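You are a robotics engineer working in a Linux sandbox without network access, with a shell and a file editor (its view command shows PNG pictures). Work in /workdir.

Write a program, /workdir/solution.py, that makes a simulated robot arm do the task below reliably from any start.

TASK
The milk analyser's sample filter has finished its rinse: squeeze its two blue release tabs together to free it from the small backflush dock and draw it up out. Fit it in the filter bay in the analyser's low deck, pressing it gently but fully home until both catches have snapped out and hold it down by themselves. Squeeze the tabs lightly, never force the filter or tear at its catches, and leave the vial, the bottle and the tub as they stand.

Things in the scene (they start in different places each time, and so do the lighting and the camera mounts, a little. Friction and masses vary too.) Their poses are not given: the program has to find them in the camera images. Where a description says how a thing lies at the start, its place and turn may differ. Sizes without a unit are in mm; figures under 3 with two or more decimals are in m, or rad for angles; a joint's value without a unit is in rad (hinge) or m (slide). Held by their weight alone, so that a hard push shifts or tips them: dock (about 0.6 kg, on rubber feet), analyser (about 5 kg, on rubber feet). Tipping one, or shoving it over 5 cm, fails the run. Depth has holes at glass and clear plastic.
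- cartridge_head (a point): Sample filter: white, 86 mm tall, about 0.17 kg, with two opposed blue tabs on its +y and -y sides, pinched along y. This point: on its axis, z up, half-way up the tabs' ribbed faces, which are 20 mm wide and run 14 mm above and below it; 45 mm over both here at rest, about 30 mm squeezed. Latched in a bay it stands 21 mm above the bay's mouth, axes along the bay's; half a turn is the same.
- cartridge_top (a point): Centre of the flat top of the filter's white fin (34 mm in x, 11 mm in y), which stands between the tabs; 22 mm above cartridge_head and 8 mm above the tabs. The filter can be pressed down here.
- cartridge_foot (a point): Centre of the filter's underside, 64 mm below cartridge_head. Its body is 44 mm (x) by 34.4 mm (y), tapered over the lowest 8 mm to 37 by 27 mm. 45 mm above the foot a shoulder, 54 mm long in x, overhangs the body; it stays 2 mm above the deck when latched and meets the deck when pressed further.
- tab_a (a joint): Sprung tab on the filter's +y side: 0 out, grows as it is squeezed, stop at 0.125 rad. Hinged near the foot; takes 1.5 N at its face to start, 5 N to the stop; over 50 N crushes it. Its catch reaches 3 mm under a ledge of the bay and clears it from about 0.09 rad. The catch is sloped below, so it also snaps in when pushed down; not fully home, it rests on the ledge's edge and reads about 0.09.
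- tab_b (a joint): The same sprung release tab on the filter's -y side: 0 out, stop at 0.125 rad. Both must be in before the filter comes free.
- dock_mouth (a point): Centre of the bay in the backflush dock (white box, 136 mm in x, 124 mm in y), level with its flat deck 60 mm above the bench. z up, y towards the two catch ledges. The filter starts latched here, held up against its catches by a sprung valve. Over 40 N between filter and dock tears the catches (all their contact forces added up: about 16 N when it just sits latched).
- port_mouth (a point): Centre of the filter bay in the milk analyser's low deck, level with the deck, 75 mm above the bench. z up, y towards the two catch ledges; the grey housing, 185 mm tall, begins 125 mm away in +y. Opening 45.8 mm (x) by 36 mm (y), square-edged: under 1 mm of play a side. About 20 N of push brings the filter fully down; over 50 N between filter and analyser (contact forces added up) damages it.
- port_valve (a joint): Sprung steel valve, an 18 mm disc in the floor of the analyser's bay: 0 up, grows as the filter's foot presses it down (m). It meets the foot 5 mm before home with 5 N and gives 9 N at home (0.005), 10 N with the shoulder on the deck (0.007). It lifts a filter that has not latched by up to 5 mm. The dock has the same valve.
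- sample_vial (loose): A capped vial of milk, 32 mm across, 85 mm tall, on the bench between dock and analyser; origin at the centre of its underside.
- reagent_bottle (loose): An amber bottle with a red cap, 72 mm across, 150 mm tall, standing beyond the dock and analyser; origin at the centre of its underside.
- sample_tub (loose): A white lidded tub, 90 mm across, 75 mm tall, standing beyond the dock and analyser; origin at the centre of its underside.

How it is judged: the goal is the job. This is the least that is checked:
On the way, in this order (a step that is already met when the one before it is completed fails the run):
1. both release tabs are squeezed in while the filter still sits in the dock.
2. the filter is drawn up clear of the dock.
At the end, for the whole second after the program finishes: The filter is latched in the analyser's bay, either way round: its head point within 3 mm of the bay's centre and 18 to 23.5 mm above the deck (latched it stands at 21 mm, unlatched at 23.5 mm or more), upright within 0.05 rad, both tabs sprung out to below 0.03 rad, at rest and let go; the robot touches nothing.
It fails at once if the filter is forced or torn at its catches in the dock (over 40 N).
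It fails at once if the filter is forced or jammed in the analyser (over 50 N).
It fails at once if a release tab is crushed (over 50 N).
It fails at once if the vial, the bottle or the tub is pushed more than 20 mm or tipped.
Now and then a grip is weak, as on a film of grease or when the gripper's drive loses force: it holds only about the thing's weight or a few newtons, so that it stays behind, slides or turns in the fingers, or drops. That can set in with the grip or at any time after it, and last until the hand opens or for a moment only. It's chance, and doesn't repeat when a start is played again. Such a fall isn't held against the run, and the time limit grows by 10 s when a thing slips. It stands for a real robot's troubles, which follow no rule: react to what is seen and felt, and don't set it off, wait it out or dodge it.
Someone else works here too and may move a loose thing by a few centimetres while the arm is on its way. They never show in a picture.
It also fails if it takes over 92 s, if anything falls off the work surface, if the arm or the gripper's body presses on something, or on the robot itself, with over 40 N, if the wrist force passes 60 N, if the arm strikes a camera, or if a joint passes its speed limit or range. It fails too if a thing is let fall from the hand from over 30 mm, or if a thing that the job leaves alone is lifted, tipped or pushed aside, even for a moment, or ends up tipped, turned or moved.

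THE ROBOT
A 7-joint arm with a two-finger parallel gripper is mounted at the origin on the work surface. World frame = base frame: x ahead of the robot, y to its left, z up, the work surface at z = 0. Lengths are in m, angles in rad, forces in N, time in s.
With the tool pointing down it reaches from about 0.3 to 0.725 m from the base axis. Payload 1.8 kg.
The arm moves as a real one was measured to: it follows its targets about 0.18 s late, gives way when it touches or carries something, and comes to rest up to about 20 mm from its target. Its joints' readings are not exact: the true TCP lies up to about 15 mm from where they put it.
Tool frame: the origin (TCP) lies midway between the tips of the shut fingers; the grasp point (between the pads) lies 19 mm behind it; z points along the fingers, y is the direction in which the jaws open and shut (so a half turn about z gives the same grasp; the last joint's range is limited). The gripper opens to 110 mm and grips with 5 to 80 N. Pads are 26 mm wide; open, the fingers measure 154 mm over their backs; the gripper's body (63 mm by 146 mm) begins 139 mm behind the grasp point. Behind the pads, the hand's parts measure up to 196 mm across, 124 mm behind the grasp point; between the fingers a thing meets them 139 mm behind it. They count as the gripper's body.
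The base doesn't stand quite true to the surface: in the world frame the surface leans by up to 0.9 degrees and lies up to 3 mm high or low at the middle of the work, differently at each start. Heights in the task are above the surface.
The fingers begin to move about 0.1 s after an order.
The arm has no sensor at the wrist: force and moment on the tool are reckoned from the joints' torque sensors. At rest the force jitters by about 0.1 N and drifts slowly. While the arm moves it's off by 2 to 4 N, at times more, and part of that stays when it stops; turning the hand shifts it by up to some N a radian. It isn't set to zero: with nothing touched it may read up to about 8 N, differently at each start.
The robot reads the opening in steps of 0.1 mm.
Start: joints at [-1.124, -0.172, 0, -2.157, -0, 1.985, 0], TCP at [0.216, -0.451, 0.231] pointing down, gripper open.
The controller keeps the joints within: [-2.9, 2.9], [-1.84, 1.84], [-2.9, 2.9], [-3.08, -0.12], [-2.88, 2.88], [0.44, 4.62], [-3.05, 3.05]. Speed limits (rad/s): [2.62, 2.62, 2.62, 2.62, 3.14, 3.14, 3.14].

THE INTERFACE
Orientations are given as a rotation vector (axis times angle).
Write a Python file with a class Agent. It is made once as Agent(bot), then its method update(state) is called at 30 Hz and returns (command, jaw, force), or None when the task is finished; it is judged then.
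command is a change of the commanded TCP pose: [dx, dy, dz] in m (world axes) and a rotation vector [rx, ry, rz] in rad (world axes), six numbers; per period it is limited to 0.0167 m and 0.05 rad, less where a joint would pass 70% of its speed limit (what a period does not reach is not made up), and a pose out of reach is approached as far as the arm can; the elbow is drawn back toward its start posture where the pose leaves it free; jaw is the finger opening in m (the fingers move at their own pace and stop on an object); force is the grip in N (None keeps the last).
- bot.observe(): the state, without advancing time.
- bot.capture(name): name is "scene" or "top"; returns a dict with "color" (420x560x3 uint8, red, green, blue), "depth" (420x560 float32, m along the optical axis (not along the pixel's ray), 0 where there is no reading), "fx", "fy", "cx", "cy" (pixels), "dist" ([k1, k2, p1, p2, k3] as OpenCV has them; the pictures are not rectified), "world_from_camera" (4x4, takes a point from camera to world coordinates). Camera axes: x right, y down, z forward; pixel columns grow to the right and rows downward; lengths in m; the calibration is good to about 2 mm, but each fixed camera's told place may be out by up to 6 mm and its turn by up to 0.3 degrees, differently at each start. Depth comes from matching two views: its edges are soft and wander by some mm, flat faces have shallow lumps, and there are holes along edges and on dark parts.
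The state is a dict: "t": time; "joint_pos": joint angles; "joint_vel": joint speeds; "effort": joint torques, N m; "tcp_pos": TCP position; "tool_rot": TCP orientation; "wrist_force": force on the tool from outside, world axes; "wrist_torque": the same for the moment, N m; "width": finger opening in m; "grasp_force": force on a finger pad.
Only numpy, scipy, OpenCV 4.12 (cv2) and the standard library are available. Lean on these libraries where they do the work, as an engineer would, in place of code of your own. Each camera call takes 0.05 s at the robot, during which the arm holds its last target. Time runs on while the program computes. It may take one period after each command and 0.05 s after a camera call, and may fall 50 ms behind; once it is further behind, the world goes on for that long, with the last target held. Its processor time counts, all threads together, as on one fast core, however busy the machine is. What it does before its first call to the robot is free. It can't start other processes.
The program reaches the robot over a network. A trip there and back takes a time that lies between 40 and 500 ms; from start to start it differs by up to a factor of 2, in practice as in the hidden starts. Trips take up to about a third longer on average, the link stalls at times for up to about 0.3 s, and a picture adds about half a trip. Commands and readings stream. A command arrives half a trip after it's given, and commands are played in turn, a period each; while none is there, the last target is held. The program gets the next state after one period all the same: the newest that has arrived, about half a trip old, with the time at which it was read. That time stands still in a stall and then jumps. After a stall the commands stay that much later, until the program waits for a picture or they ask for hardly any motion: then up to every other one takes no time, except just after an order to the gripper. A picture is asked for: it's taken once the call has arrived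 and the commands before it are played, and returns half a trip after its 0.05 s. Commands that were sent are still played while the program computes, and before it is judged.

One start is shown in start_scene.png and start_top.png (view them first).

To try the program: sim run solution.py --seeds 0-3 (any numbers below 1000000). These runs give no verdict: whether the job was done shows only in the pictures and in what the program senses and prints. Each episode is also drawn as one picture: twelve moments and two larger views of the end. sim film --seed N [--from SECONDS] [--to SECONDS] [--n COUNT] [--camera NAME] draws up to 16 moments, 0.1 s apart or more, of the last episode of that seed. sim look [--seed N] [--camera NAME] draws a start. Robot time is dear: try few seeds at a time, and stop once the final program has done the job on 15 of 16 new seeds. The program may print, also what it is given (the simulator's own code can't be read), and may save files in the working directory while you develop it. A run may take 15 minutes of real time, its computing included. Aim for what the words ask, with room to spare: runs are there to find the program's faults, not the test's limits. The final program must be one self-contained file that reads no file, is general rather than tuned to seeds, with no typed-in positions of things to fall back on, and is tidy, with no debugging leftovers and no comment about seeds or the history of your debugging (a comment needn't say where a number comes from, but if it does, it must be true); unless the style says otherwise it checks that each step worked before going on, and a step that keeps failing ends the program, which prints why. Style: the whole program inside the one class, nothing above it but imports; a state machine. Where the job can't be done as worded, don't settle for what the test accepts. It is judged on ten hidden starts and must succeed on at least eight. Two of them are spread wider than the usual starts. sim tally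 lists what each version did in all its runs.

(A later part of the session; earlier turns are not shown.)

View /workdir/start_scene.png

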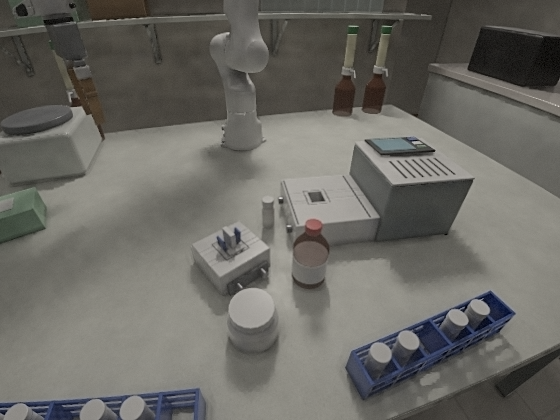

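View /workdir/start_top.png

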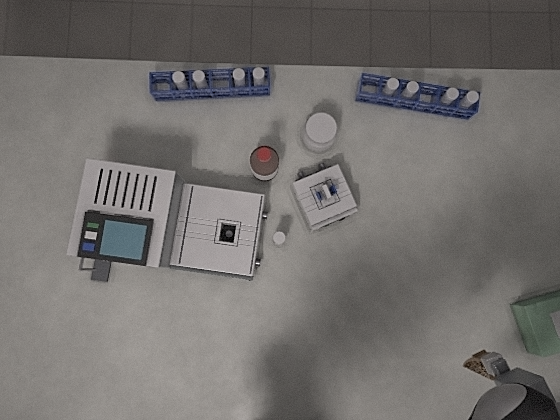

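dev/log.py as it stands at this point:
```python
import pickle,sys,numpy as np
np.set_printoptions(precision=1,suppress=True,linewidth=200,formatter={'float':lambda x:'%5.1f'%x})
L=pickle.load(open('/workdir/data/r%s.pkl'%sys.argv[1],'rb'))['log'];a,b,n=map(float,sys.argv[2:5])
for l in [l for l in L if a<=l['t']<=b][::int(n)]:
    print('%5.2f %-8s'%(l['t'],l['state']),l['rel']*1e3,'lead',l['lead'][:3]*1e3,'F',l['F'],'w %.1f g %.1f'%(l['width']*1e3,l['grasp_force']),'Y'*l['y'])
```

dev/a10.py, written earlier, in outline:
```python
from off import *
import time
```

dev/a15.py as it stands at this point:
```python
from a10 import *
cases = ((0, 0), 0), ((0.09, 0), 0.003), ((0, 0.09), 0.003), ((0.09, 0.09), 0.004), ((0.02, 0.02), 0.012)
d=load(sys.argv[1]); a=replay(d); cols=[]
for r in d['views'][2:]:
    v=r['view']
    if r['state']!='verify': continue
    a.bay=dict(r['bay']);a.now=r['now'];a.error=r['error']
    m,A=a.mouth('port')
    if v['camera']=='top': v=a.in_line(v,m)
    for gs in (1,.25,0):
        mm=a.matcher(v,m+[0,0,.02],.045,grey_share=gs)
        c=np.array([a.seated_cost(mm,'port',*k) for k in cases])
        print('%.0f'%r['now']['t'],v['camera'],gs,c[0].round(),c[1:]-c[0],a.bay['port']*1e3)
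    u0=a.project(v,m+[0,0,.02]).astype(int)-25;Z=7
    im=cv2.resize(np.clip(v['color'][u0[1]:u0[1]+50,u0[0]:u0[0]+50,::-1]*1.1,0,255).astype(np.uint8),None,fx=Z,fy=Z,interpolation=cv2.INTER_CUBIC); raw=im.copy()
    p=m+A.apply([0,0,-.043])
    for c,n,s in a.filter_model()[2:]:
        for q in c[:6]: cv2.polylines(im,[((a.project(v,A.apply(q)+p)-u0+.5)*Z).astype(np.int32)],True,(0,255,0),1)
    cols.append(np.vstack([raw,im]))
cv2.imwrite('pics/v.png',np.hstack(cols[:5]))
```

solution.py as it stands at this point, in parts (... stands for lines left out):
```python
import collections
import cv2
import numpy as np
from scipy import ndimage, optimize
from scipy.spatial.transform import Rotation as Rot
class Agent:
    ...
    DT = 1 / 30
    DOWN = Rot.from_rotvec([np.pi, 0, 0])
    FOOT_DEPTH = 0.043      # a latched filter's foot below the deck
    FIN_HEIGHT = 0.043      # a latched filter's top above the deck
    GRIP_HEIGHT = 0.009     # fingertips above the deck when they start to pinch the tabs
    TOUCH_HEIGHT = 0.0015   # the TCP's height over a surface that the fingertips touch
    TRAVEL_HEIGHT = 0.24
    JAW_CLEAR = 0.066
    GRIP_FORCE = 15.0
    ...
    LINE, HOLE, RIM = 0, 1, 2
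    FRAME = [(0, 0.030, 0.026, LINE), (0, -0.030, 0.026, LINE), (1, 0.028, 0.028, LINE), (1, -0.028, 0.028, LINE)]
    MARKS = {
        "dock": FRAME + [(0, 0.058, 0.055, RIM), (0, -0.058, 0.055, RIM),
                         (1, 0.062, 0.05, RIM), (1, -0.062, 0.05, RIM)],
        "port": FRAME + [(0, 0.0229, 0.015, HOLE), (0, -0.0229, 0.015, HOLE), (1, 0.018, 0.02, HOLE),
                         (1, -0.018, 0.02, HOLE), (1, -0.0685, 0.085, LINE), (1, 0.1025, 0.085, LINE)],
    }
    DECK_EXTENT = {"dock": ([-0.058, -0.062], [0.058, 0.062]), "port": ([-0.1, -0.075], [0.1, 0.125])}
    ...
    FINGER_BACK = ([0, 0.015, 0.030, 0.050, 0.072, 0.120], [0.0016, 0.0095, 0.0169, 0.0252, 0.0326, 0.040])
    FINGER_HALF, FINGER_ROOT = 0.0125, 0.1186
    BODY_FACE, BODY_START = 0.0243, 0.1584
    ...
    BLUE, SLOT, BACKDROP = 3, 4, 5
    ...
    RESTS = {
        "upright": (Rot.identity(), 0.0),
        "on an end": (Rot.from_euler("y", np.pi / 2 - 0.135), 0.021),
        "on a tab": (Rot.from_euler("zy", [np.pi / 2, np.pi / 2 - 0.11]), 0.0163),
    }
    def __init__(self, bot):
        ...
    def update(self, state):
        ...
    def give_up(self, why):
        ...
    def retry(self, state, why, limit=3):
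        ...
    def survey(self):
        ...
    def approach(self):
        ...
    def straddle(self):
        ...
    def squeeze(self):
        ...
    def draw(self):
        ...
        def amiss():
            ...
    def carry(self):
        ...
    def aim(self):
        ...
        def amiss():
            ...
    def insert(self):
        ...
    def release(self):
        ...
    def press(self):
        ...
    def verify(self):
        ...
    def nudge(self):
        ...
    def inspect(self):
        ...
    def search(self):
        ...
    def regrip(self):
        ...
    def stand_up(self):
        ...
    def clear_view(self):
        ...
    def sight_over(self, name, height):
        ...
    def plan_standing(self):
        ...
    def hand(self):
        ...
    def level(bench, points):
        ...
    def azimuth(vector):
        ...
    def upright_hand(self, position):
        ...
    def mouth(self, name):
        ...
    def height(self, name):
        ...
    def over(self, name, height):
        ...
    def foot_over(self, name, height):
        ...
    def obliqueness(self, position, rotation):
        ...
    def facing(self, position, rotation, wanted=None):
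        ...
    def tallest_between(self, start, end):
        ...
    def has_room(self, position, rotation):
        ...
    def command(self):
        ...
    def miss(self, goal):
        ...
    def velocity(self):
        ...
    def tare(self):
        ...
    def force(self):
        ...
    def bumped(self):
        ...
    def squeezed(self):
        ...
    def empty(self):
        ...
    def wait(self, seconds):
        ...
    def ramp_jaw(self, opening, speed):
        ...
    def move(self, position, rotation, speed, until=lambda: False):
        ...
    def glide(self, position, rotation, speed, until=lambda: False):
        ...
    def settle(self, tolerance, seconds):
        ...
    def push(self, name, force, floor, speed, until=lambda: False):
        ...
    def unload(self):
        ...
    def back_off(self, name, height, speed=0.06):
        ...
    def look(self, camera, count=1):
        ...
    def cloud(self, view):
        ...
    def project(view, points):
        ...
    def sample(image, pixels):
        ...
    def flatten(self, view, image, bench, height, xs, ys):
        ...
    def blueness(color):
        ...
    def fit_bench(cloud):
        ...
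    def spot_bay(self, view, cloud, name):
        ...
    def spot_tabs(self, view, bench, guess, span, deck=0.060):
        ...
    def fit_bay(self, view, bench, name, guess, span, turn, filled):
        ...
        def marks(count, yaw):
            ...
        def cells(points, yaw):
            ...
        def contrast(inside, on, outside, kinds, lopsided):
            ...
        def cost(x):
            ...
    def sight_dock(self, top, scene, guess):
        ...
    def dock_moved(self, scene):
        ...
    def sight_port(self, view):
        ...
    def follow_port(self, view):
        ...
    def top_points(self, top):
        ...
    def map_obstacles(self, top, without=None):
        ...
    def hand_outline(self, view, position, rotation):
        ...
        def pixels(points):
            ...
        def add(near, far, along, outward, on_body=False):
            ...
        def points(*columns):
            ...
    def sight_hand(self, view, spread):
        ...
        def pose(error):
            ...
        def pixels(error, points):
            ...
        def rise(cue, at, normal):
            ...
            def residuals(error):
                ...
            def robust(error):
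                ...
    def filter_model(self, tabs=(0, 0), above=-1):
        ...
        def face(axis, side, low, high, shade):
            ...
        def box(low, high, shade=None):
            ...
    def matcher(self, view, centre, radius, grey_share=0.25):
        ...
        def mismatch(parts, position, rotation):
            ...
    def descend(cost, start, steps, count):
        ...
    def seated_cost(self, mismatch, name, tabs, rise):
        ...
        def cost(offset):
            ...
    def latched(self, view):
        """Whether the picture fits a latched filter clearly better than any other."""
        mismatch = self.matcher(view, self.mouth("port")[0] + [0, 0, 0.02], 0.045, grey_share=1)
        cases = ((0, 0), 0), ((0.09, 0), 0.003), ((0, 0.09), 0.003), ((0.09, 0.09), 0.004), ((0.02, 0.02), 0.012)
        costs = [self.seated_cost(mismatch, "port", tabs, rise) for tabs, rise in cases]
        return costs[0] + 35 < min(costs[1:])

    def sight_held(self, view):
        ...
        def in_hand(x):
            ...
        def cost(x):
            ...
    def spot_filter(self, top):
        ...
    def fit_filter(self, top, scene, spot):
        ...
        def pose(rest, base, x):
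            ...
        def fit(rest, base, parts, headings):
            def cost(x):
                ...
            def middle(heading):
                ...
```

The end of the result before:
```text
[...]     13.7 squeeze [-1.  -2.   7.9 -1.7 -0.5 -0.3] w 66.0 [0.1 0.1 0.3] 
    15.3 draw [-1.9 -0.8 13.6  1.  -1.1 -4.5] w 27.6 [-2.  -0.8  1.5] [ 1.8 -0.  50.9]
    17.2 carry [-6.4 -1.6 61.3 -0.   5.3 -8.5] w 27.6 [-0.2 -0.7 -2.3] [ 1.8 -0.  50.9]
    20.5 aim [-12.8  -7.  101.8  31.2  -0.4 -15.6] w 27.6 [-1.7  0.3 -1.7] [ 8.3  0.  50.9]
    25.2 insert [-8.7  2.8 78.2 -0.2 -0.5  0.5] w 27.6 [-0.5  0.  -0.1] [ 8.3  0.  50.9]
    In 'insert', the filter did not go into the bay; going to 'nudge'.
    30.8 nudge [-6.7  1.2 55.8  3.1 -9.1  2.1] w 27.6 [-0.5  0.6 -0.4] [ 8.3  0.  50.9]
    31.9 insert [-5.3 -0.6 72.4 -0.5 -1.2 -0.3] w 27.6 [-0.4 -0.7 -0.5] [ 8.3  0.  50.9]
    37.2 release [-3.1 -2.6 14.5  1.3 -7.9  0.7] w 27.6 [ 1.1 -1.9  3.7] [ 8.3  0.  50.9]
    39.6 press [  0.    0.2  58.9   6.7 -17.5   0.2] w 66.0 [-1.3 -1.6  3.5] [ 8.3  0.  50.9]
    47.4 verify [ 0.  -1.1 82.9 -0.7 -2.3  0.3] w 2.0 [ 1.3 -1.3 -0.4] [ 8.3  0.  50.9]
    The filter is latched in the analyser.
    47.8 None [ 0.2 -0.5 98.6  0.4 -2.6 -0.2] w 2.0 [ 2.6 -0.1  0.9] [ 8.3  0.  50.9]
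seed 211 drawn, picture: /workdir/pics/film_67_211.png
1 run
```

```bash
cd /workdir && cp solution.py dev/v4.py && sim run solution.py --seeds 300-307
```

```text
seed 300: ran (41.19 s, 0.88 s of it while the program computed)
  peaks (forces smoothed over 0.04 s; joint_speed as a share of its limit): {'wrist_N': 17.3, 'joint_speed': 0.28}; upsets: ['analyser was moved 15 mm at 8.1 s']
  printed:
    The filter is latched in the analyser.
seed 301: ran (44.73 s, 0.72 s of it while the program computed)
  peaks (forces smoothed over 0.04 s; joint_speed as a share of its limit): {'wrist_N': 18.91, 'joint_speed': 0.2}; upsets: ['analyser was moved 23 mm at 18.8 s']
  printed:
    The filter is latched in the analyser.
seed 302: ran (41.83 s, 0.87 s of it while the program computed)
  peaks (forces smoothed over 0.04 s; joint_speed as a share of its limit): {'wrist_N': 18.1, 'joint_speed': 0.18}; upsets: ['analyser was moved 35 mm at 18.2 s']
  printed:
    The filter is latched in the analyser.
seed 303: ran (62.23 s, 1.16 s of it while the program computed)
  peaks (forces smoothed over 0.04 s; joint_speed as a share of its limit): {'wrist_N': 20.44, 'joint_speed': 0.18}
  printed:
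    In 'verify', a catch has not snapped out; going to 'press'.
    In 'verify', a catch has not snapped out; going to 'press'.
    Stopped in 'verify': a catch has not snapped out.
seed 304: ran (42.88 s, 0.82 s of it while the program computed)
  peaks (forces smoothed over 0.04 s; joint_speed as a share of its limit): {'wrist_N': 18.66, 'joint_speed': 0.24}
  printed:
    The filter is latched in the analyser.
seed 305: ran (54.28 s, 0.67 s of it while the program computed)
  peaks (forces smoothed over 0.04 s; joint_speed as a share of its limit): {'wrist_N': 17.13, 'joint_speed': 0.2}; upsets: ['analyser was moved 32 mm at 3.0 s']
  printed:
    In 'insert', the filter did not go into the bay; going to 'nudge'.
    In 'insert', the filter did not go into the bay; going to 'nudge'.
    The filter is latched in the analyser.
seed 306: ran (40.34 s, 0.88 s of it while the program computed)
  peaks (forces smoothed over 0.04 s; joint_speed as a share of its limit): {'wrist_N': 19.19, 'joint_speed': 0.21}; upsets: ['analyser was moved 31 mm at 18.1 s']
  printed:
    The filter is latched in the analyser.
seed 307: ran (43.65 s, 0.52 s of it while the program computed)
  peaks (forces smoothed over 0.04 s; joint_speed as a share of its limit): {'wrist_N': 17.87, 'joint_speed': 0.22}
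  printed:
    The filter is latched in the analyser.
seed 300 drawn, picture: /workdir/pics/film_75_300.png
seed 301 drawn, picture: /workdir/pics/film_75_301.png
seed 302 drawn, picture: /workdir/pics/film_75_302.png
seed 303 drawn, picture: /workdir/pics/film_75_303.png
seed 304 drawn, picture: /workdir/pics/film_75_304.png
seed 305 drawn, picture: /workdir/pics/film_75_305.png
seed 306 drawn, picture: /workdir/pics/film_75_306.png
seed 307 drawn, picture: /workdir/pics/film_75_307.png
8 run
```

View /workdir/pics/film_75_303.png

```bash
cd /workdir && python3 - <<'E'
import cv2
a=cv2.imread('pics/film_75_303.png'); cv2.imwrite('pics/w.png',cv2.resize(a[800:1000,880:1120],None,fx=5,fy=5,interpolation=cv2.INTER_CUBIC))
E
```

View /workdir/pics/w.png

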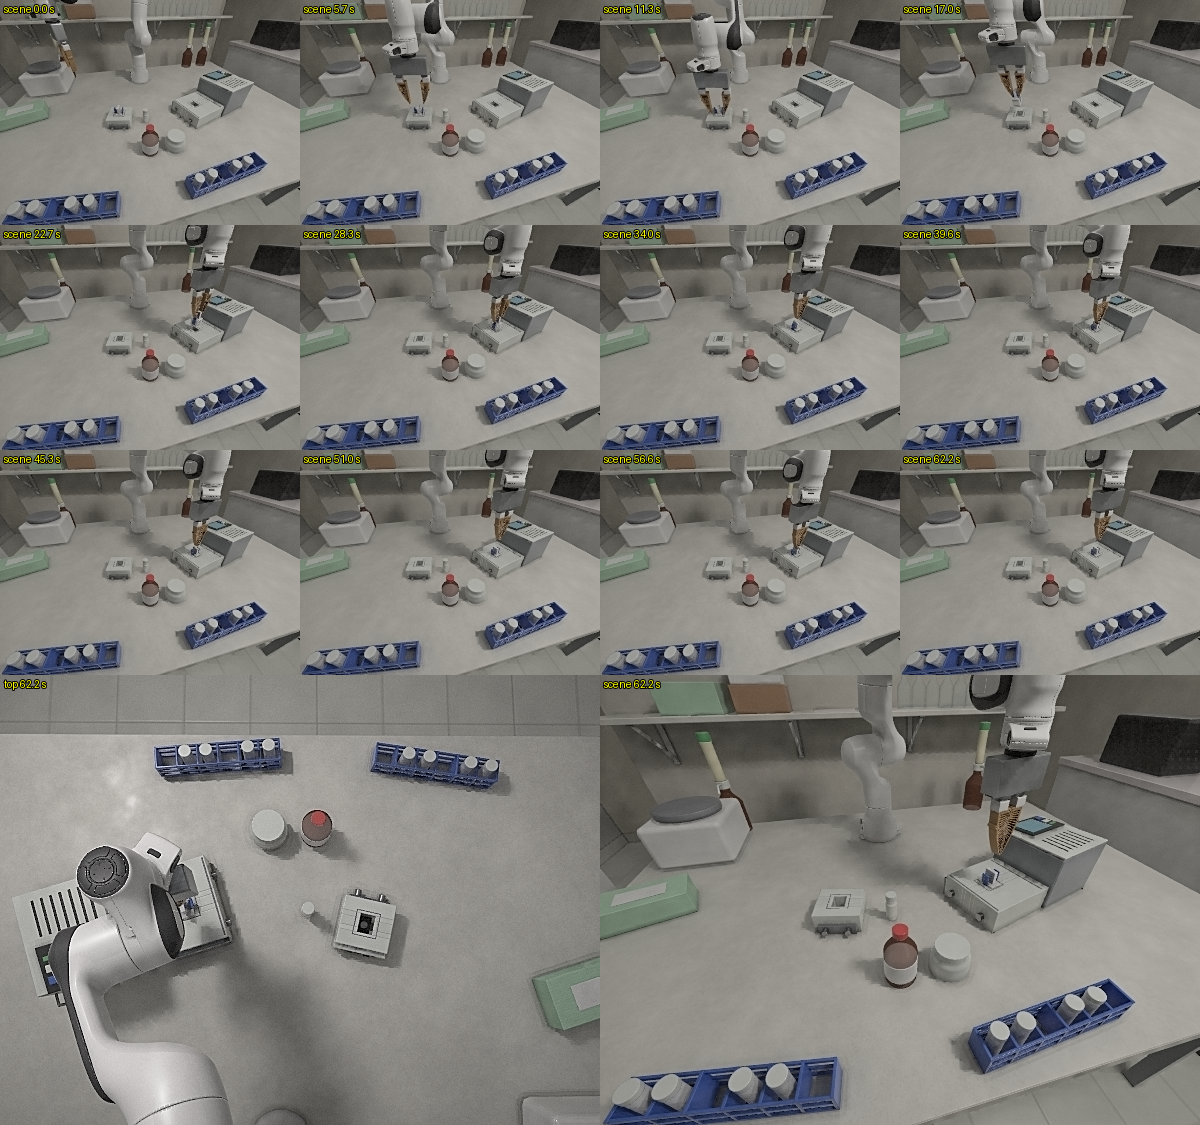

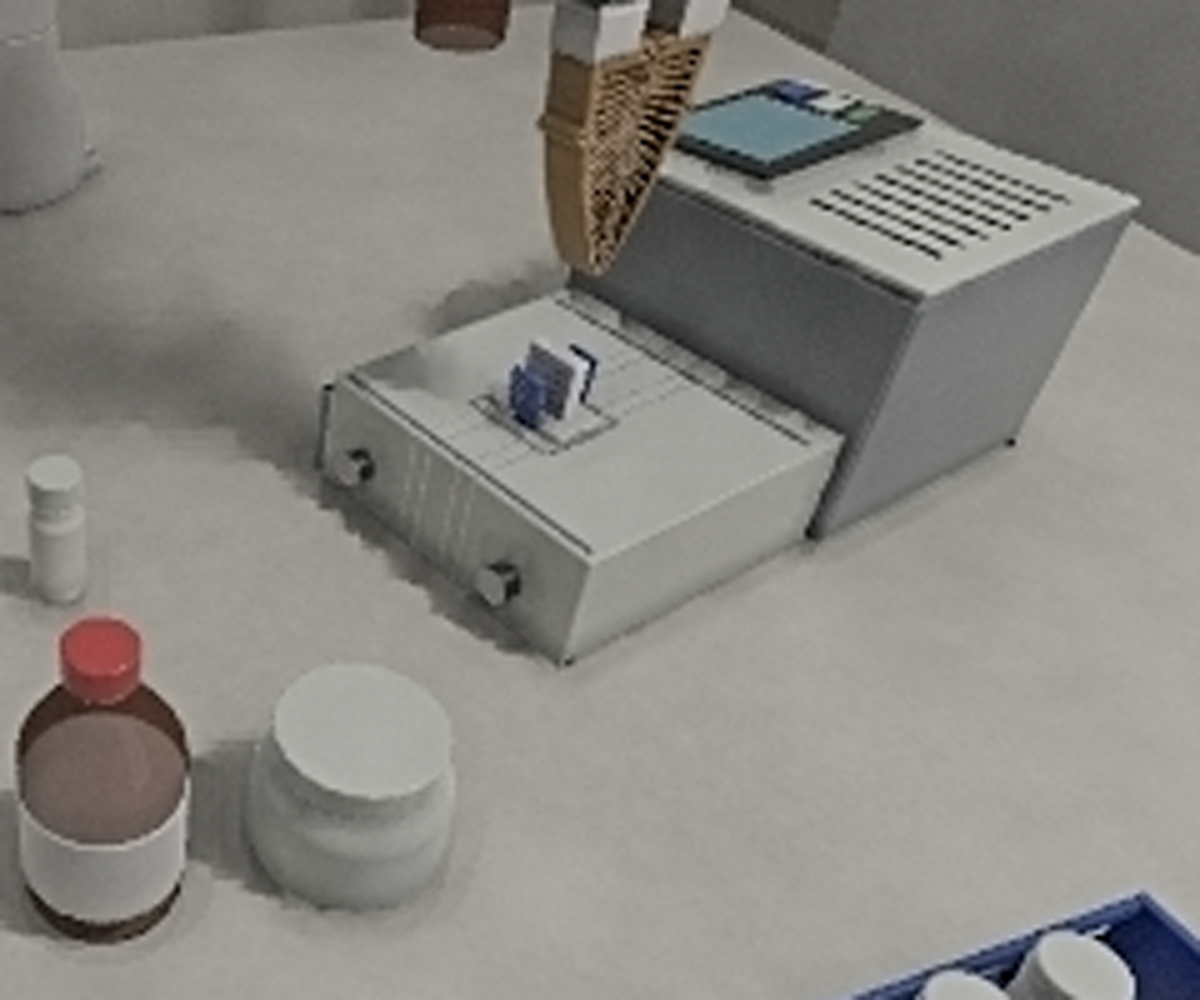

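```bash
cd /workdir && (cat solution.py dev/wrap.py; cat <<'E'
    def release(s):
        r=yield from _A.release(s)
        yield from s.back_off('port',.10); yield from s.wait(.5); s.look('scene',3)
        return r
E
) > dev/run4.py; sim run dev/run4.py --seeds 303 | tee /tmp/o.txt| grep -v '  hand'; id=$(grep -o 'id [0-9]*' /tmp/o.txt | cut -c4-); sed -i "s/if r\['state'\]!='verify': continue/if r['state'] not in('verify','release'): continue/" dev/a15.py; python3 dev/a15.py $id; python3 dev/log.py $id 37 44 6
```

View /workdir/pics/v.png

```text
seed 303: ran (66.51 s, 1.82 s of it while the program computed)
  peaks (forces smoothed over 0.04 s; joint_speed as a share of its limit): {'wrist_N': 21.45, 'joint_speed': 0.18}
  printed:
    id 1229701
       bay top port [552.6 218.4 296.7] 3.24 [  2.6   2.4 296.7]
       bay scene port [549.1 217.6 294.6] 1.86 [-3.6 -0.7 -2.1]
       bay top dock [ 510.6 -202.5 -231.2] 2.21 [ 0.7  2.7 17.5]
       bay scene dock [ 509.4 -205.7 -241.7] 0.89 [  2.4  -2.5 -10.5]
    0.0 approach [-227.2 -306.6  166.2    9.1    6.2 -892.8] w 110.5 [0. 0. 0.] 
    4.5 straddle [ -7.5   4.9  80.4  24.4  18.1 -10.8] w 66.0 [-0.6  4.2  1.7] 
    13.1 squeeze [ -2.3  -3.1   9.6 -10.6   5.8  -2.6] w 66.0 [-0. -0.  0.] 
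    14.8 draw [-1.5 -1.  14.8 -5.6  4.5 -7.9] w 27.7 [ 1.6 -0.3  3.1] [ 1.7 -0.  52.6]
    16.7 carry [  0.   -3.3  60.8  -9.4  12.3 -11. ] w 27.7 [ 1.5  0.1 -2.7] [ 1.7 -0.  52.6]
    19.9 aim [ -19.9  -25.9  110.6   28.6   -5.8 -184.5] w 27.7 [ 1.6 -0.4 -0.3] [ 1.7 -0.  52.6]
       bay scene port [549.2 217.5 297.1] 1.82 [ 0.1 -0.1  2.5]
    25.1 insert [-0.8 -0.5 81.8  1.2  2.7  8. ] w 27.7 [ 0.2 -0.2  0.4] [ 1.7 -0.  52.6]
    31.1 release [-2.6 -3.7 16.6  3.3  3.  -4.2] w 27.7 [ 0.9 -0.6  0.1] [ 1.7 -0.  52.6]
    34.7 press [  0.1   0.5 111.4  -1.6   4.6   1.9] w 66.0 [-0.1 -1.9  2.1] [ 1.7 -0.  52.6]
    43.8 verify [-1.7 -1.7 87.1 -0.5 -5.9 -2.5] w 2.0 [ 1.9  0.1 -1.3] [ 1.7 -0.  52.6]
       bay scene port [547.9 217.4 294.9] 1.38 [-1.3 -0.1 -2.2]
    In 'verify', a catch has not snapped out; going to 'press'.
    44.2 press [-2.4  2.4 98.  -1.4 -1.9  0.1] w 2.0 [-0.4 -1.3 -0.8] [ 1.7 -0.  52.6]
    53.7 verify [ 1.  -1.5 79.6 -2.1  5.3 -7. ] w 2.0 [-0.1 -0.2 -0.9] [ 1.7 -0.  52.6]
       bay scene port [547.7 217.3 295.6] 1.40 [-1.5 -0.2 -1.5]
    In 'verify', a catch has not snapped out; going to 'press'.
    54.1 press [ 0.4 -1.2 98.6 -2.6  4.  -6.4] w 2.0 [ 1.9  0.1 -0.6] [ 1.7 -0.  52.6]
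    63.9 verify [ 2.1 -1.5 85.3 -1.6  6.2  0.9] w 2.0 [-0.6  0.5 -0.8] [ 1.7 -0.  52.6]
       bay scene port [547.4 217.3 296.4] 1.37 [-1.7 -0.2 -0.7]
    Stopped in 'verify': a catch has not snapped out.
    64.3 None [ 1.7 -0.2 97.1 -1.5  7.9  1.8] w 2.0 [-1.4 -1.1 -1.2] [ 1.7 -0.  52.6]
seed 303 drawn, picture: /workdir/pics/film_76_303.png
1 run
35 scene 1 1474.0 [-125.4 -146.3 -279.5  83.9] [549.2 217.5 297.1]
35 scene 0.25 723.0 [-98.5 -159.0 -257.7 -91.2] [549.2 217.5 297.1]
35 scene 0 455.0 [-94.2 -159.5 -256.4 -132.4] [549.2 217.5 297.1]
45 scene 1 1063.0 [167.7  26.4 152.5 543.8] [549.2 217.5 297.1]
45 scene 0.25 423.0 [ 57.2 -26.9  43.6 259.1] [549.2 217.5 297.1]
45 scene 0 193.0 [ 23.6 -40.9  16.3 168.2] [549.2 217.5 297.1]
55 scene 1 1060.0 [154.3  24.6 142.9 550.0] [549.2 217.5 297.1]
55 scene 0.25 428.0 [ 44.5 -28.2  32.9 246.5] [549.2 217.5 297.1]
55 scene 0 202.0 [ 12.7 -41.5  -0.3 149.9] [549.2 217.5 297.1]
65 scene 1 1028.0 [170.1  27.3 159.5 533.6] [549.2 217.5 297.1]
65 scene 0.25 413.0 [ 58.9 -30.8  40.6 232.5] [549.2 217.5 297.1]
65 scene 0 185.0 [ 27.0 -38.3  15.7 145.4] [549.2 217.5 297.1]
37.02 press    [  0.3   0.9  67.9   0.2   3.0   2.1] lead [ -2.8   3.3   6.5] F [ -1.7  -2.6   3.4] w 2.0 g 0.0 
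37.23 press    [  0.7   0.9  67.9   0.3   1.7   2.0] lead [ -2.9   2.5   4.8] F [ -2.3  -2.7   4.1] w 2.0 g 0.0 
37.42 press    [  0.5   0.7  66.7   0.4   0.9   1.7] lead [ -3.2   1.6   4.2] F [ -2.2  -1.9   2.9] w 2.0 g 0.0 
37.62 press    [ -0.1  -0.1  65.1   0.2   1.1   0.6] lead [ -3.2   1.7   4.6] F [ -0.9  -2.0   2.3] w 2.0 g 0.0 
37.83 press    [ -0.3  -0.5  64.6   0.0   1.5   0.1] lead [ -3.2   2.1   4.6] F [  0.4   0.0   0.0] w 2.0 g 0.0 
38.02 press    [ -0.3  -0.5  64.6   0.1   1.5   0.1] lead [ -3.2   2.9   4.6] F [  0.3  -0.4   0.1] w 2.0 g 0.0 
38.23 press    [ -0.2  -0.4  64.1   0.2   0.6   0.2] lead [ -3.2   3.6   4.6] F [  1.0  -0.0   0.3] w 2.0 g 0.0 
38.42 press    [ -0.8   0.1  62.2   0.3  -0.2   1.1] lead [ -2.9   3.6   4.6] F [  1.7   0.7   1.1] w 2.0 g 0.0 
38.62 press    [ -1.6   0.6  59.9   0.5  -0.8   1.6] lead [ -1.9   3.6   4.6] F [  0.8  -0.0  -0.8] w 2.0 g 0.0 
38.82 press    [ -2.0   0.6  58.1   0.7  -1.6   1.7] lead [ -0.8   3.6   4.6] F [  1.1  -0.8   0.1] w 2.0 g 0.0 
39.02 press    [ -2.1   0.6  56.4   0.9  -2.6   1.8] lead [  0.4   3.6   4.6] F [  0.4  -0.8  -0.3] w 2.0 g 0.0 
39.23 press    [ -1.3   0.5  53.4   0.9  -2.9   1.4] lead [  0.8   3.6   4.6] F [  0.9  -0.4  -0.5] w 2.0 g 0.0 
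39.42 press    [ -0.2   0.3  51.1   1.0  -3.7   1.0] lead [  0.5   3.6   4.6] F [  1.0   0.2   1.8] w 2.0 g 1.5 
39.62 press    [ -0.2   0.3  51.0   1.1  -3.9   1.0] lead [  0.5   3.6   4.6] F [  0.3   0.3   1.8] w 2.0 g 1.7 
39.82 press    [ -0.1   0.3  50.9   1.1  -4.2   1.0] lead [  0.5   3.6   4.6] F [ -0.4   0.6   3.1] w 2.0 g 2.1 Y
40.02 press    [  0.0   0.3  50.7   1.2  -5.1   1.0] lead [  0.5   3.6   4.6] F [ -0.4   0.4   4.0] w 2.0 g 2.6 Y
40.23 press    [  0.2   0.4  50.2   1.4  -6.4   1.0] lead [  0.5   3.6   4.6] F [ -0.2   0.0   6.0] w 2.0 g 3.9 Y
40.42 press    [  0.2   0.5  49.2   1.6  -7.8   1.1] lead [  0.5   3.6   4.6] F [ -0.5  -0.3   6.6] w 2.0 g 4.3 Y
40.62 press    [  0.2   0.5  47.7   1.9  -9.6   1.1] lead [  0.5   3.6   4.6] F [ -0.9   0.9   8.8] w 2.0 g 4.9 Y
40.83 press    [  0.2   0.6  45.9   2.1 -10.7   1.2] lead [  0.5   3.6   4.6] F [ -0.5   1.2   8.4] w 2.0 g 5.0 Y
41.02 press    [  0.4   0.7  43.0   2.4 -11.1   1.2] lead [  0.4   3.6   4.6] F [ -2.1  -0.8  13.0] w 2.0 g 7.0 Y
41.23 press    [  0.4   0.7  43.0   2.4 -11.1   1.2] lead [ -0.1   3.6   4.6] F [ -2.3  -1.0  13.5] w 2.0 g 7.2 Y
41.42 press    [  0.4   0.7  42.8   2.5 -11.4   1.2] lead [ -0.7   3.6   4.6] F [ -2.8  -1.7  15.8] w 2.0 g 8.2 Y
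41.62 press    [  0.4   0.7  42.6   2.5 -11.7   1.2] lead [ -1.6   3.4   4.6] F [ -3.1  -2.1  17.7] w 2.0 g 9.1 Y
41.83 press    [  0.4   0.7  42.5   2.5 -11.8   1.3] lead [ -2.7   2.9   4.6] F [ -3.5  -2.4  19.0] w 2.0 g 9.6 Y
42.02 press    [  0.3   0.7  42.4   2.5 -11.9   1.3] lead [ -3.0   2.6   4.6] F [ -3.4  -2.7  19.1] w 2.0 g 10.0 Y
42.22 press    [  0.4   0.7  42.7   2.6 -12.3   1.3] lead [ -3.1   2.4   4.6] F [ -3.4  -2.7  16.3] w 2.0 g 8.4 Y
42.42 press    [  0.5   0.7  43.1   2.6 -13.0   1.3] lead [ -3.2   2.1   4.6] F [ -3.3  -3.4  12.4] w 2.0 g 6.6 Y
42.62 press    [  0.6   0.8  43.6   2.7 -13.7   1.2] lead [ -3.3   2.0   4.6] F [ -2.8  -2.2   8.7] w 2.0 g 4.8 Y
42.82 press    [  0.7   0.8  44.4   2.7 -14.6   1.2] lead [ -4.0   1.1   7.0] F [ -1.2  -1.5   5.9] w 2.0 g 3.6 
43.02 press    [  0.6   0.5  46.8   2.7 -16.1   0.8] lead [ -4.8   0.3   7.0] F [ -0.2   0.2  -0.5] w 2.0 g 0.2 
43.23 press    [ -0.4  -0.2  47.5   2.1 -12.9  -0.0] lead [ -5.2   0.3   7.0] F [ -0.5  -1.2  -2.4] w 2.0 g 0.0 
43.42 press    [ -2.1  -1.0  56.6   0.8  -4.9  -1.0] lead [ -5.2   0.3   7.0] F [  0.2   0.7  -1.9] w 2.0 g 0.0 
43.62 press    [ -1.8  -1.4  74.3  -0.1  -4.6  -1.9] lead [ -5.0   0.8   7.0] F [  2.3  -0.2  -0.1] w 2.0 g 0.0 
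43.83 verify   [ -1.7  -1.8  89.2  -0.5  -6.0  -2.6] lead [ -4.8   2.1   7.0] F [  2.1   0.7  -0.7] w 2.0 g 0.0
```

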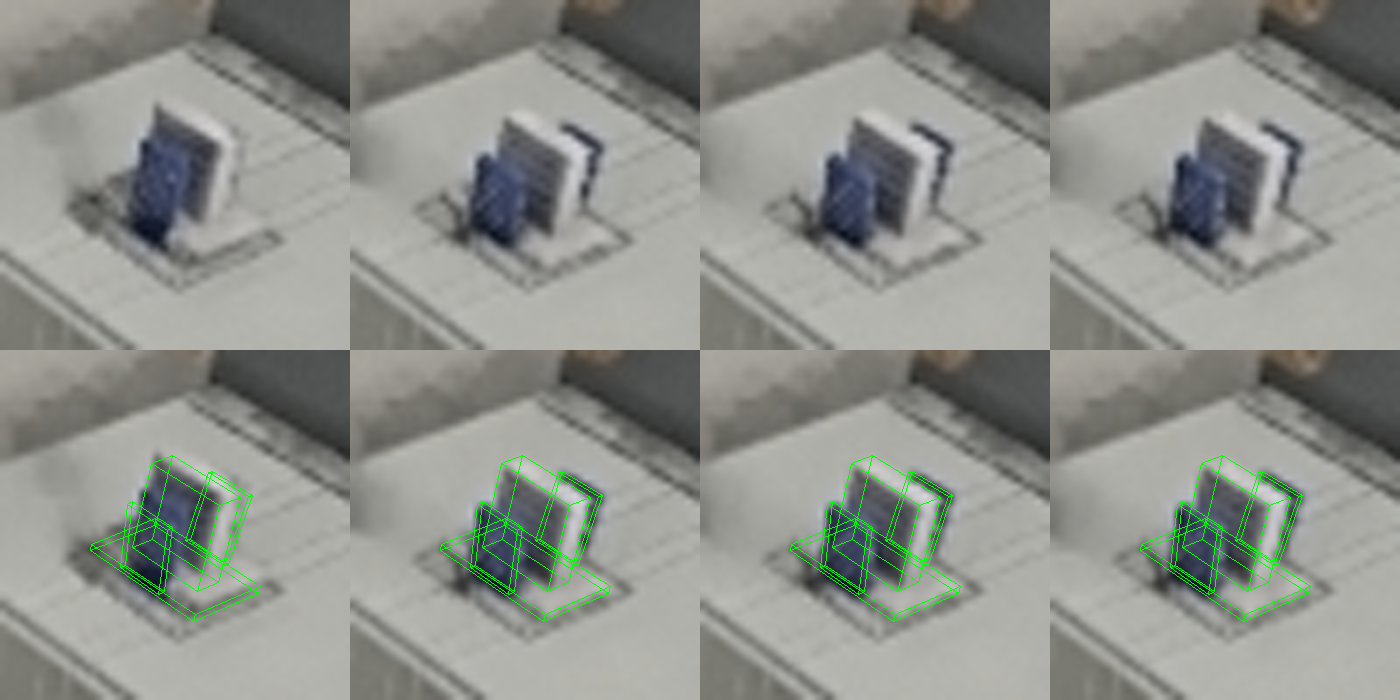

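```bash
cd /workdir && python3 - <<'E'
s=open('solution.py').read()
a='''        return costs[0] + 35 < min(costs[1:])
'''
assert s.count(a)==1
s=s.replace(a,'''        shown = np.cos(self.obliqueness(*self.over("port", 0)))    # the share of a tab's travel that the camera sees
        return costs[0] + 35 * shown ** 2 < min(costs[1:])
''')
open('solution.py','w').write(s)
E
awk 'length>120' solution.py; cp solution.py dev/v5.py
python3 - <<'E'
import sys; sys.path.insert(0,'/workdir/dev')
from a10 import *
import collections; c=collections.Counter()
for id in IDS:
    d=load(id); a=replay(d); port=None
    for r in d['views']:
        if r['state']=='aim': port=r['bay']
        if r['state'] in('release','press','verify') and r['view']['camera']=='scene':
            a.bay=dict(r['bay'] if id!='1240389' else port);a.now=r['now'];a.error=r['error']; c['before press' if r['state']=='release' else 'after press',bool(a.latched(r['view']))]+=1
print(c)
E
sim run solution.py --seeds 400-407
```

```text
Counter({('after press', True): 43, ('before press', False): 10})
seed 400: ran (43.75 s, 0.82 s of it while the program computed)
  peaks (forces smoothed over 0.04 s; joint_speed as a share of its limit): {'wrist_N': 20.16, 'joint_speed': 0.19}
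  printed:
    The filter is latched in the analyser.
seed 401: ran (40.75 s, 0.89 s of it while the program computed)
  peaks (forces smoothed over 0.04 s; joint_speed as a share of its limit): {'wrist_N': 16.74, 'joint_speed': 0.26}; upsets: ['analyser was moved 19 mm at 17.9 s']
  printed:
    The filter is latched in the analyser.
seed 402: ran (41.16 s, 0.82 s of it while the program computed)
  peaks (forces smoothed over 0.04 s; joint_speed as a share of its limit): {'wrist_N': 17.62, 'joint_speed': 0.18}; upsets: ['analyser was moved 20 mm at 18.0 s']
  printed:
    The filter is latched in the analyser.
seed 403: ran (43.06 s, 0.76 s of it while the program computed)
  peaks (forces smoothed over 0.04 s; joint_speed as a share of its limit): {'wrist_N': 14.1, 'joint_speed': 0.21}; upsets: ['analyser was moved 28 mm at 18.6 s']
  printed:
    The filter is latched in the analyser.
seed 404: ran (40.53 s, 0.88 s of it while the program computed)
  peaks (forces smoothed over 0.04 s; joint_speed as a share of its limit): {'wrist_N': 20.3, 'joint_speed': 0.21}; upsets: ['analyser was moved 27 mm at 17.7 s']
  printed:
    The filter is latched in the analyser.
seed 405: ran (42.82 s, 0.76 s of it while the program computed)
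  peaks (forces smoothed over 0.04 s; joint_speed as a share of its limit): {'wrist_N': 21.69, 'joint_speed': 0.26}
  printed:
    The filter is latched in the analyser.
seed 406: ran (44.01 s, 0.72 s of it while the program computed)
  peaks (forces smoothed over 0.04 s; joint_speed as a share of its limit): {'wrist_N': 16.52, 'joint_speed': 0.16}
  printed:
    The filter is latched in the analyser.
seed 407: ran (44.26 s, 0.79 s of it while the program computed)
  peaks (forces smoothed over 0.04 s; joint_speed as a share of its limit): {'wrist_N': 18.12, 'joint_speed': 0.21}
  printed:
    The filter is latched in the analyser.
seed 400 drawn, picture: /workdir/pics/film_84_400.png
seed 401 drawn, picture: /workdir/pics/film_84_401.png
seed 402 drawn, picture: /workdir/pics/film_84_402.png
seed 403 drawn, picture: /workdir/pics/film_84_403.png
seed 404 drawn, picture: /workdir/pics/film_84_404.png
seed 405 drawn, picture: /workdir/pics/film_84_405.png
seed 406 drawn, picture: /workdir/pics/film_84_406.png
seed 407 drawn, picture: /workdir/pics/film_84_407.png
8 run
```

```bash
cd /workdir && sim run solution.py --seeds 408-415; sim tally | tail -4; python3 - <<'E'
import cv2,glob,numpy as np
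t=[]
for s in range(400,416):
    a=cv2.imread(glob.glob('pics/film_*_%d.png'%s)[0])[790:1050,770:1170]
    a=cv2.resize(a,None,fx=1.2,fy=1.2,interpolation=cv2.INTER_CUBIC); cv2.putText(a,str(s),(4,18),0,.6,(0,255,255),2); t.append(a)
cv2.imwrite('pics/w.png',np.vstack([np.hstack(t[i:i+4]) for i in range(0,16,4)]))
E
```

View /workdir/pics/w.png

```text
seed 408: ran (40.12 s, 0.88 s of it while the program computed)
  peaks (forces smoothed over 0.04 s; joint_speed as a share of its limit): {'wrist_N': 15.22, 'joint_speed': 0.17}; upsets: ['analyser was moved 26 mm at 17.0 s']
  printed:
    The filter is latched in the analyser.
seed 409: ran (41.85 s, 0.49 s of it while the program computed)
  peaks (forces smoothed over 0.04 s; joint_speed as a share of its limit): {'wrist_N': 18.77, 'joint_speed': 0.19}
  printed:
    The filter is latched in the analyser.
seed 410: ran (41.95 s, 0.4 s of it while the program computed)
  peaks (forces smoothed over 0.04 s; joint_speed as a share of its limit): {'wrist_N': 19.25, 'joint_speed': 0.27}
  printed:
    The filter is latched in the analyser.
seed 411: ran (43.53 s, 0.76 s of it while the program computed)
  peaks (forces smoothed over 0.04 s; joint_speed as a share of its limit): {'wrist_N': 21.04, 'joint_speed': 0.25}; upsets: ['analyser was moved 29 mm at 19.0 s']
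  printed:
    The filter is latched in the analyser.
seed 412: ran (41.93 s, 0.59 s of it while the program computed)
  peaks (forces smoothed over 0.04 s; joint_speed as a share of its limit): {'wrist_N': 19.99, 'joint_speed': 0.18}
  printed:
    The filter is latched in the analyser.
seed 413: ran (40.53 s, 0.61 s of it while the program computed)
  peaks (forces smoothed over 0.04 s; joint_speed as a share of its limit): {'wrist_N': 21.35, 'joint_speed': 0.18}; upsets: ['analyser was moved 29 mm at 17.4 s']
  printed:
    The filter is latched in the analyser.
seed 414: ran (42.86 s, 0.82 s of it while the program computed)
  peaks (forces smoothed over 0.04 s; joint_speed as a share of its limit): {'wrist_N': 16.96, 'joint_speed': 0.2}
  printed:
    The filter is latched in the analyser.
seed 415: ran (39.24 s, 0.79 s of it while the program computed)
  peaks (forces smoothed over 0.04 s; joint_speed as a share of its limit): {'wrist_N': 18.19, 'joint_speed': 0.15}
  printed:
    The filter is latched in the analyser.
seed 408 drawn, picture: /workdir/pics/film_92_408.png
seed 409 drawn, picture: /workdir/pics/film_92_409.png
seed 410 drawn, picture: /workdir/pics/film_92_410.png
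seed 411 drawn, picture: /workdir/pics/film_92_411.png
seed 412 drawn, picture: /workdir/pics/film_92_412.png
seed 413 drawn, picture: /workdir/pics/film_92_413.png
seed 414 drawn, picture: /workdir/pics/film_92_414.png
seed 415 drawn, picture: /workdir/pics/film_92_415.png
8 run
version 24, dev/f_miss0.0065.py: 1 runs, on seeds 211; peak wrist force 17 N, highest fall 0 mm, largest shift of a thing to be left alone 0 mm
version 25, solution.py: 8 runs, on seeds 300-307; peak wrist force 20 N, highest fall 0 mm, largest shift of a thing to be left alone 0 mm
version 26, dev/run4.py: 1 runs, on seeds 303; peak wrist force 21 N, highest fall 0 mm, largest shift of a thing to be left alone 0 mm
version 27, solution.py as it stands: 16 runs, on seeds 400-415; peak wrist force 22 N, highest fall 0 mm, largest shift of a thing to be left alone 0 mm
```

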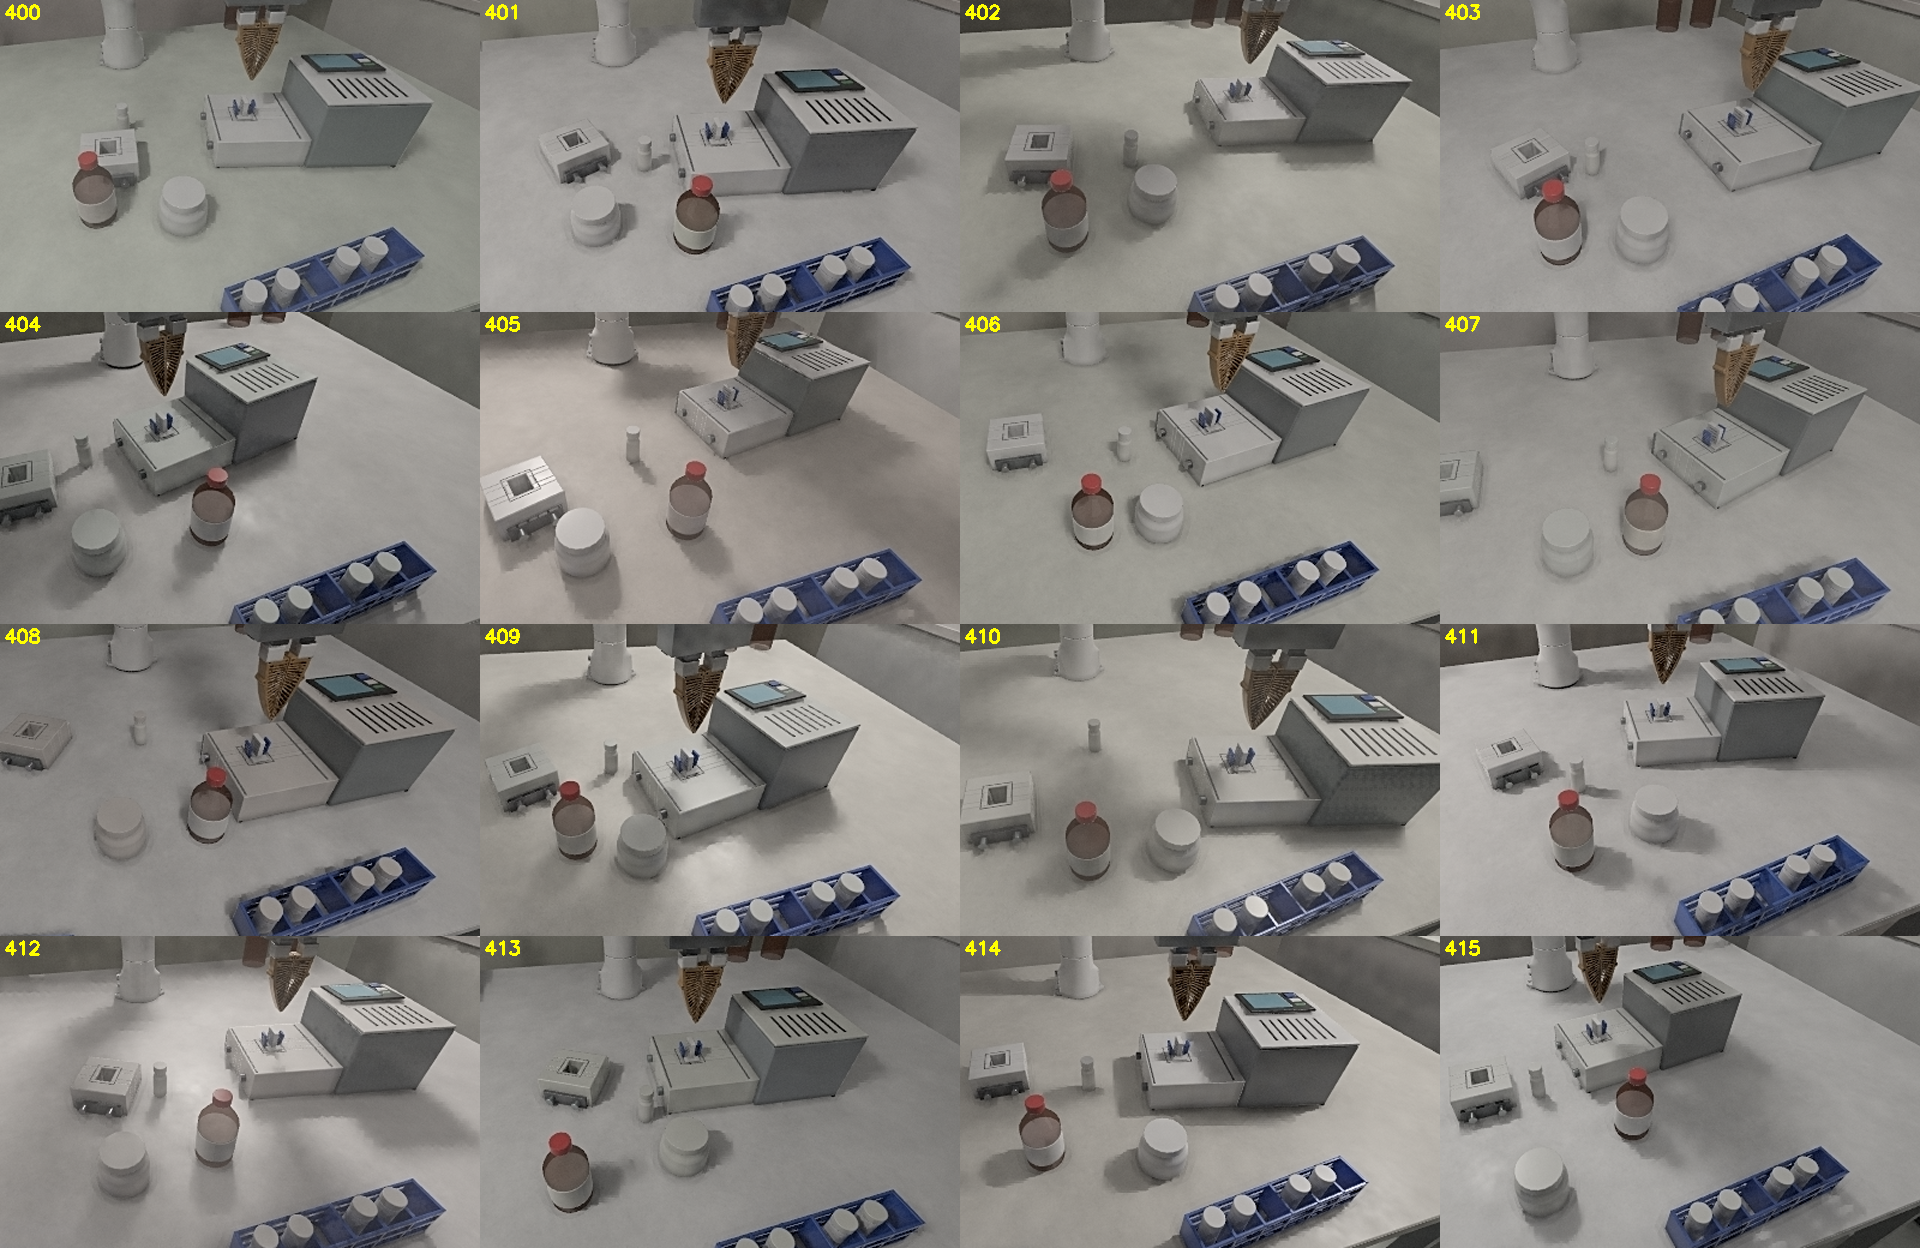

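```bash
cd /workdir && cmp solution.py dev/v5.py && grep -n -i 'seed\|debug\|open(\|pickle\|todo' solution.py; grep -n 'print(' solution.py; grep -n '^[a-zA-Z]' solution.py; for f in $(grep -o 'def [a-z_]*' solution.py | cut -c5- | sort -u); do [ $(grep -c "\b$f\b" solution.py) -lt 2 ] && echo "unused? $f"; done; wc -l solution.py
```

```text
103:        print(f"Stopped in '{self.state}': {why}.")
109:        print(f"In '{self.state}', {why}; going to '{state}'.")
291:        print("The filter is latched in the analyser.")
328:        print(f"The filter is {rest}.")
1:import collections
3:import cv2
4:import numpy as np
5:from scipy import ndimage, optimize
6:from scipy.spatial.transform import Rotation as Rot
9:class Agent:
unused? __init__
unused? update
1106 solution.py
```

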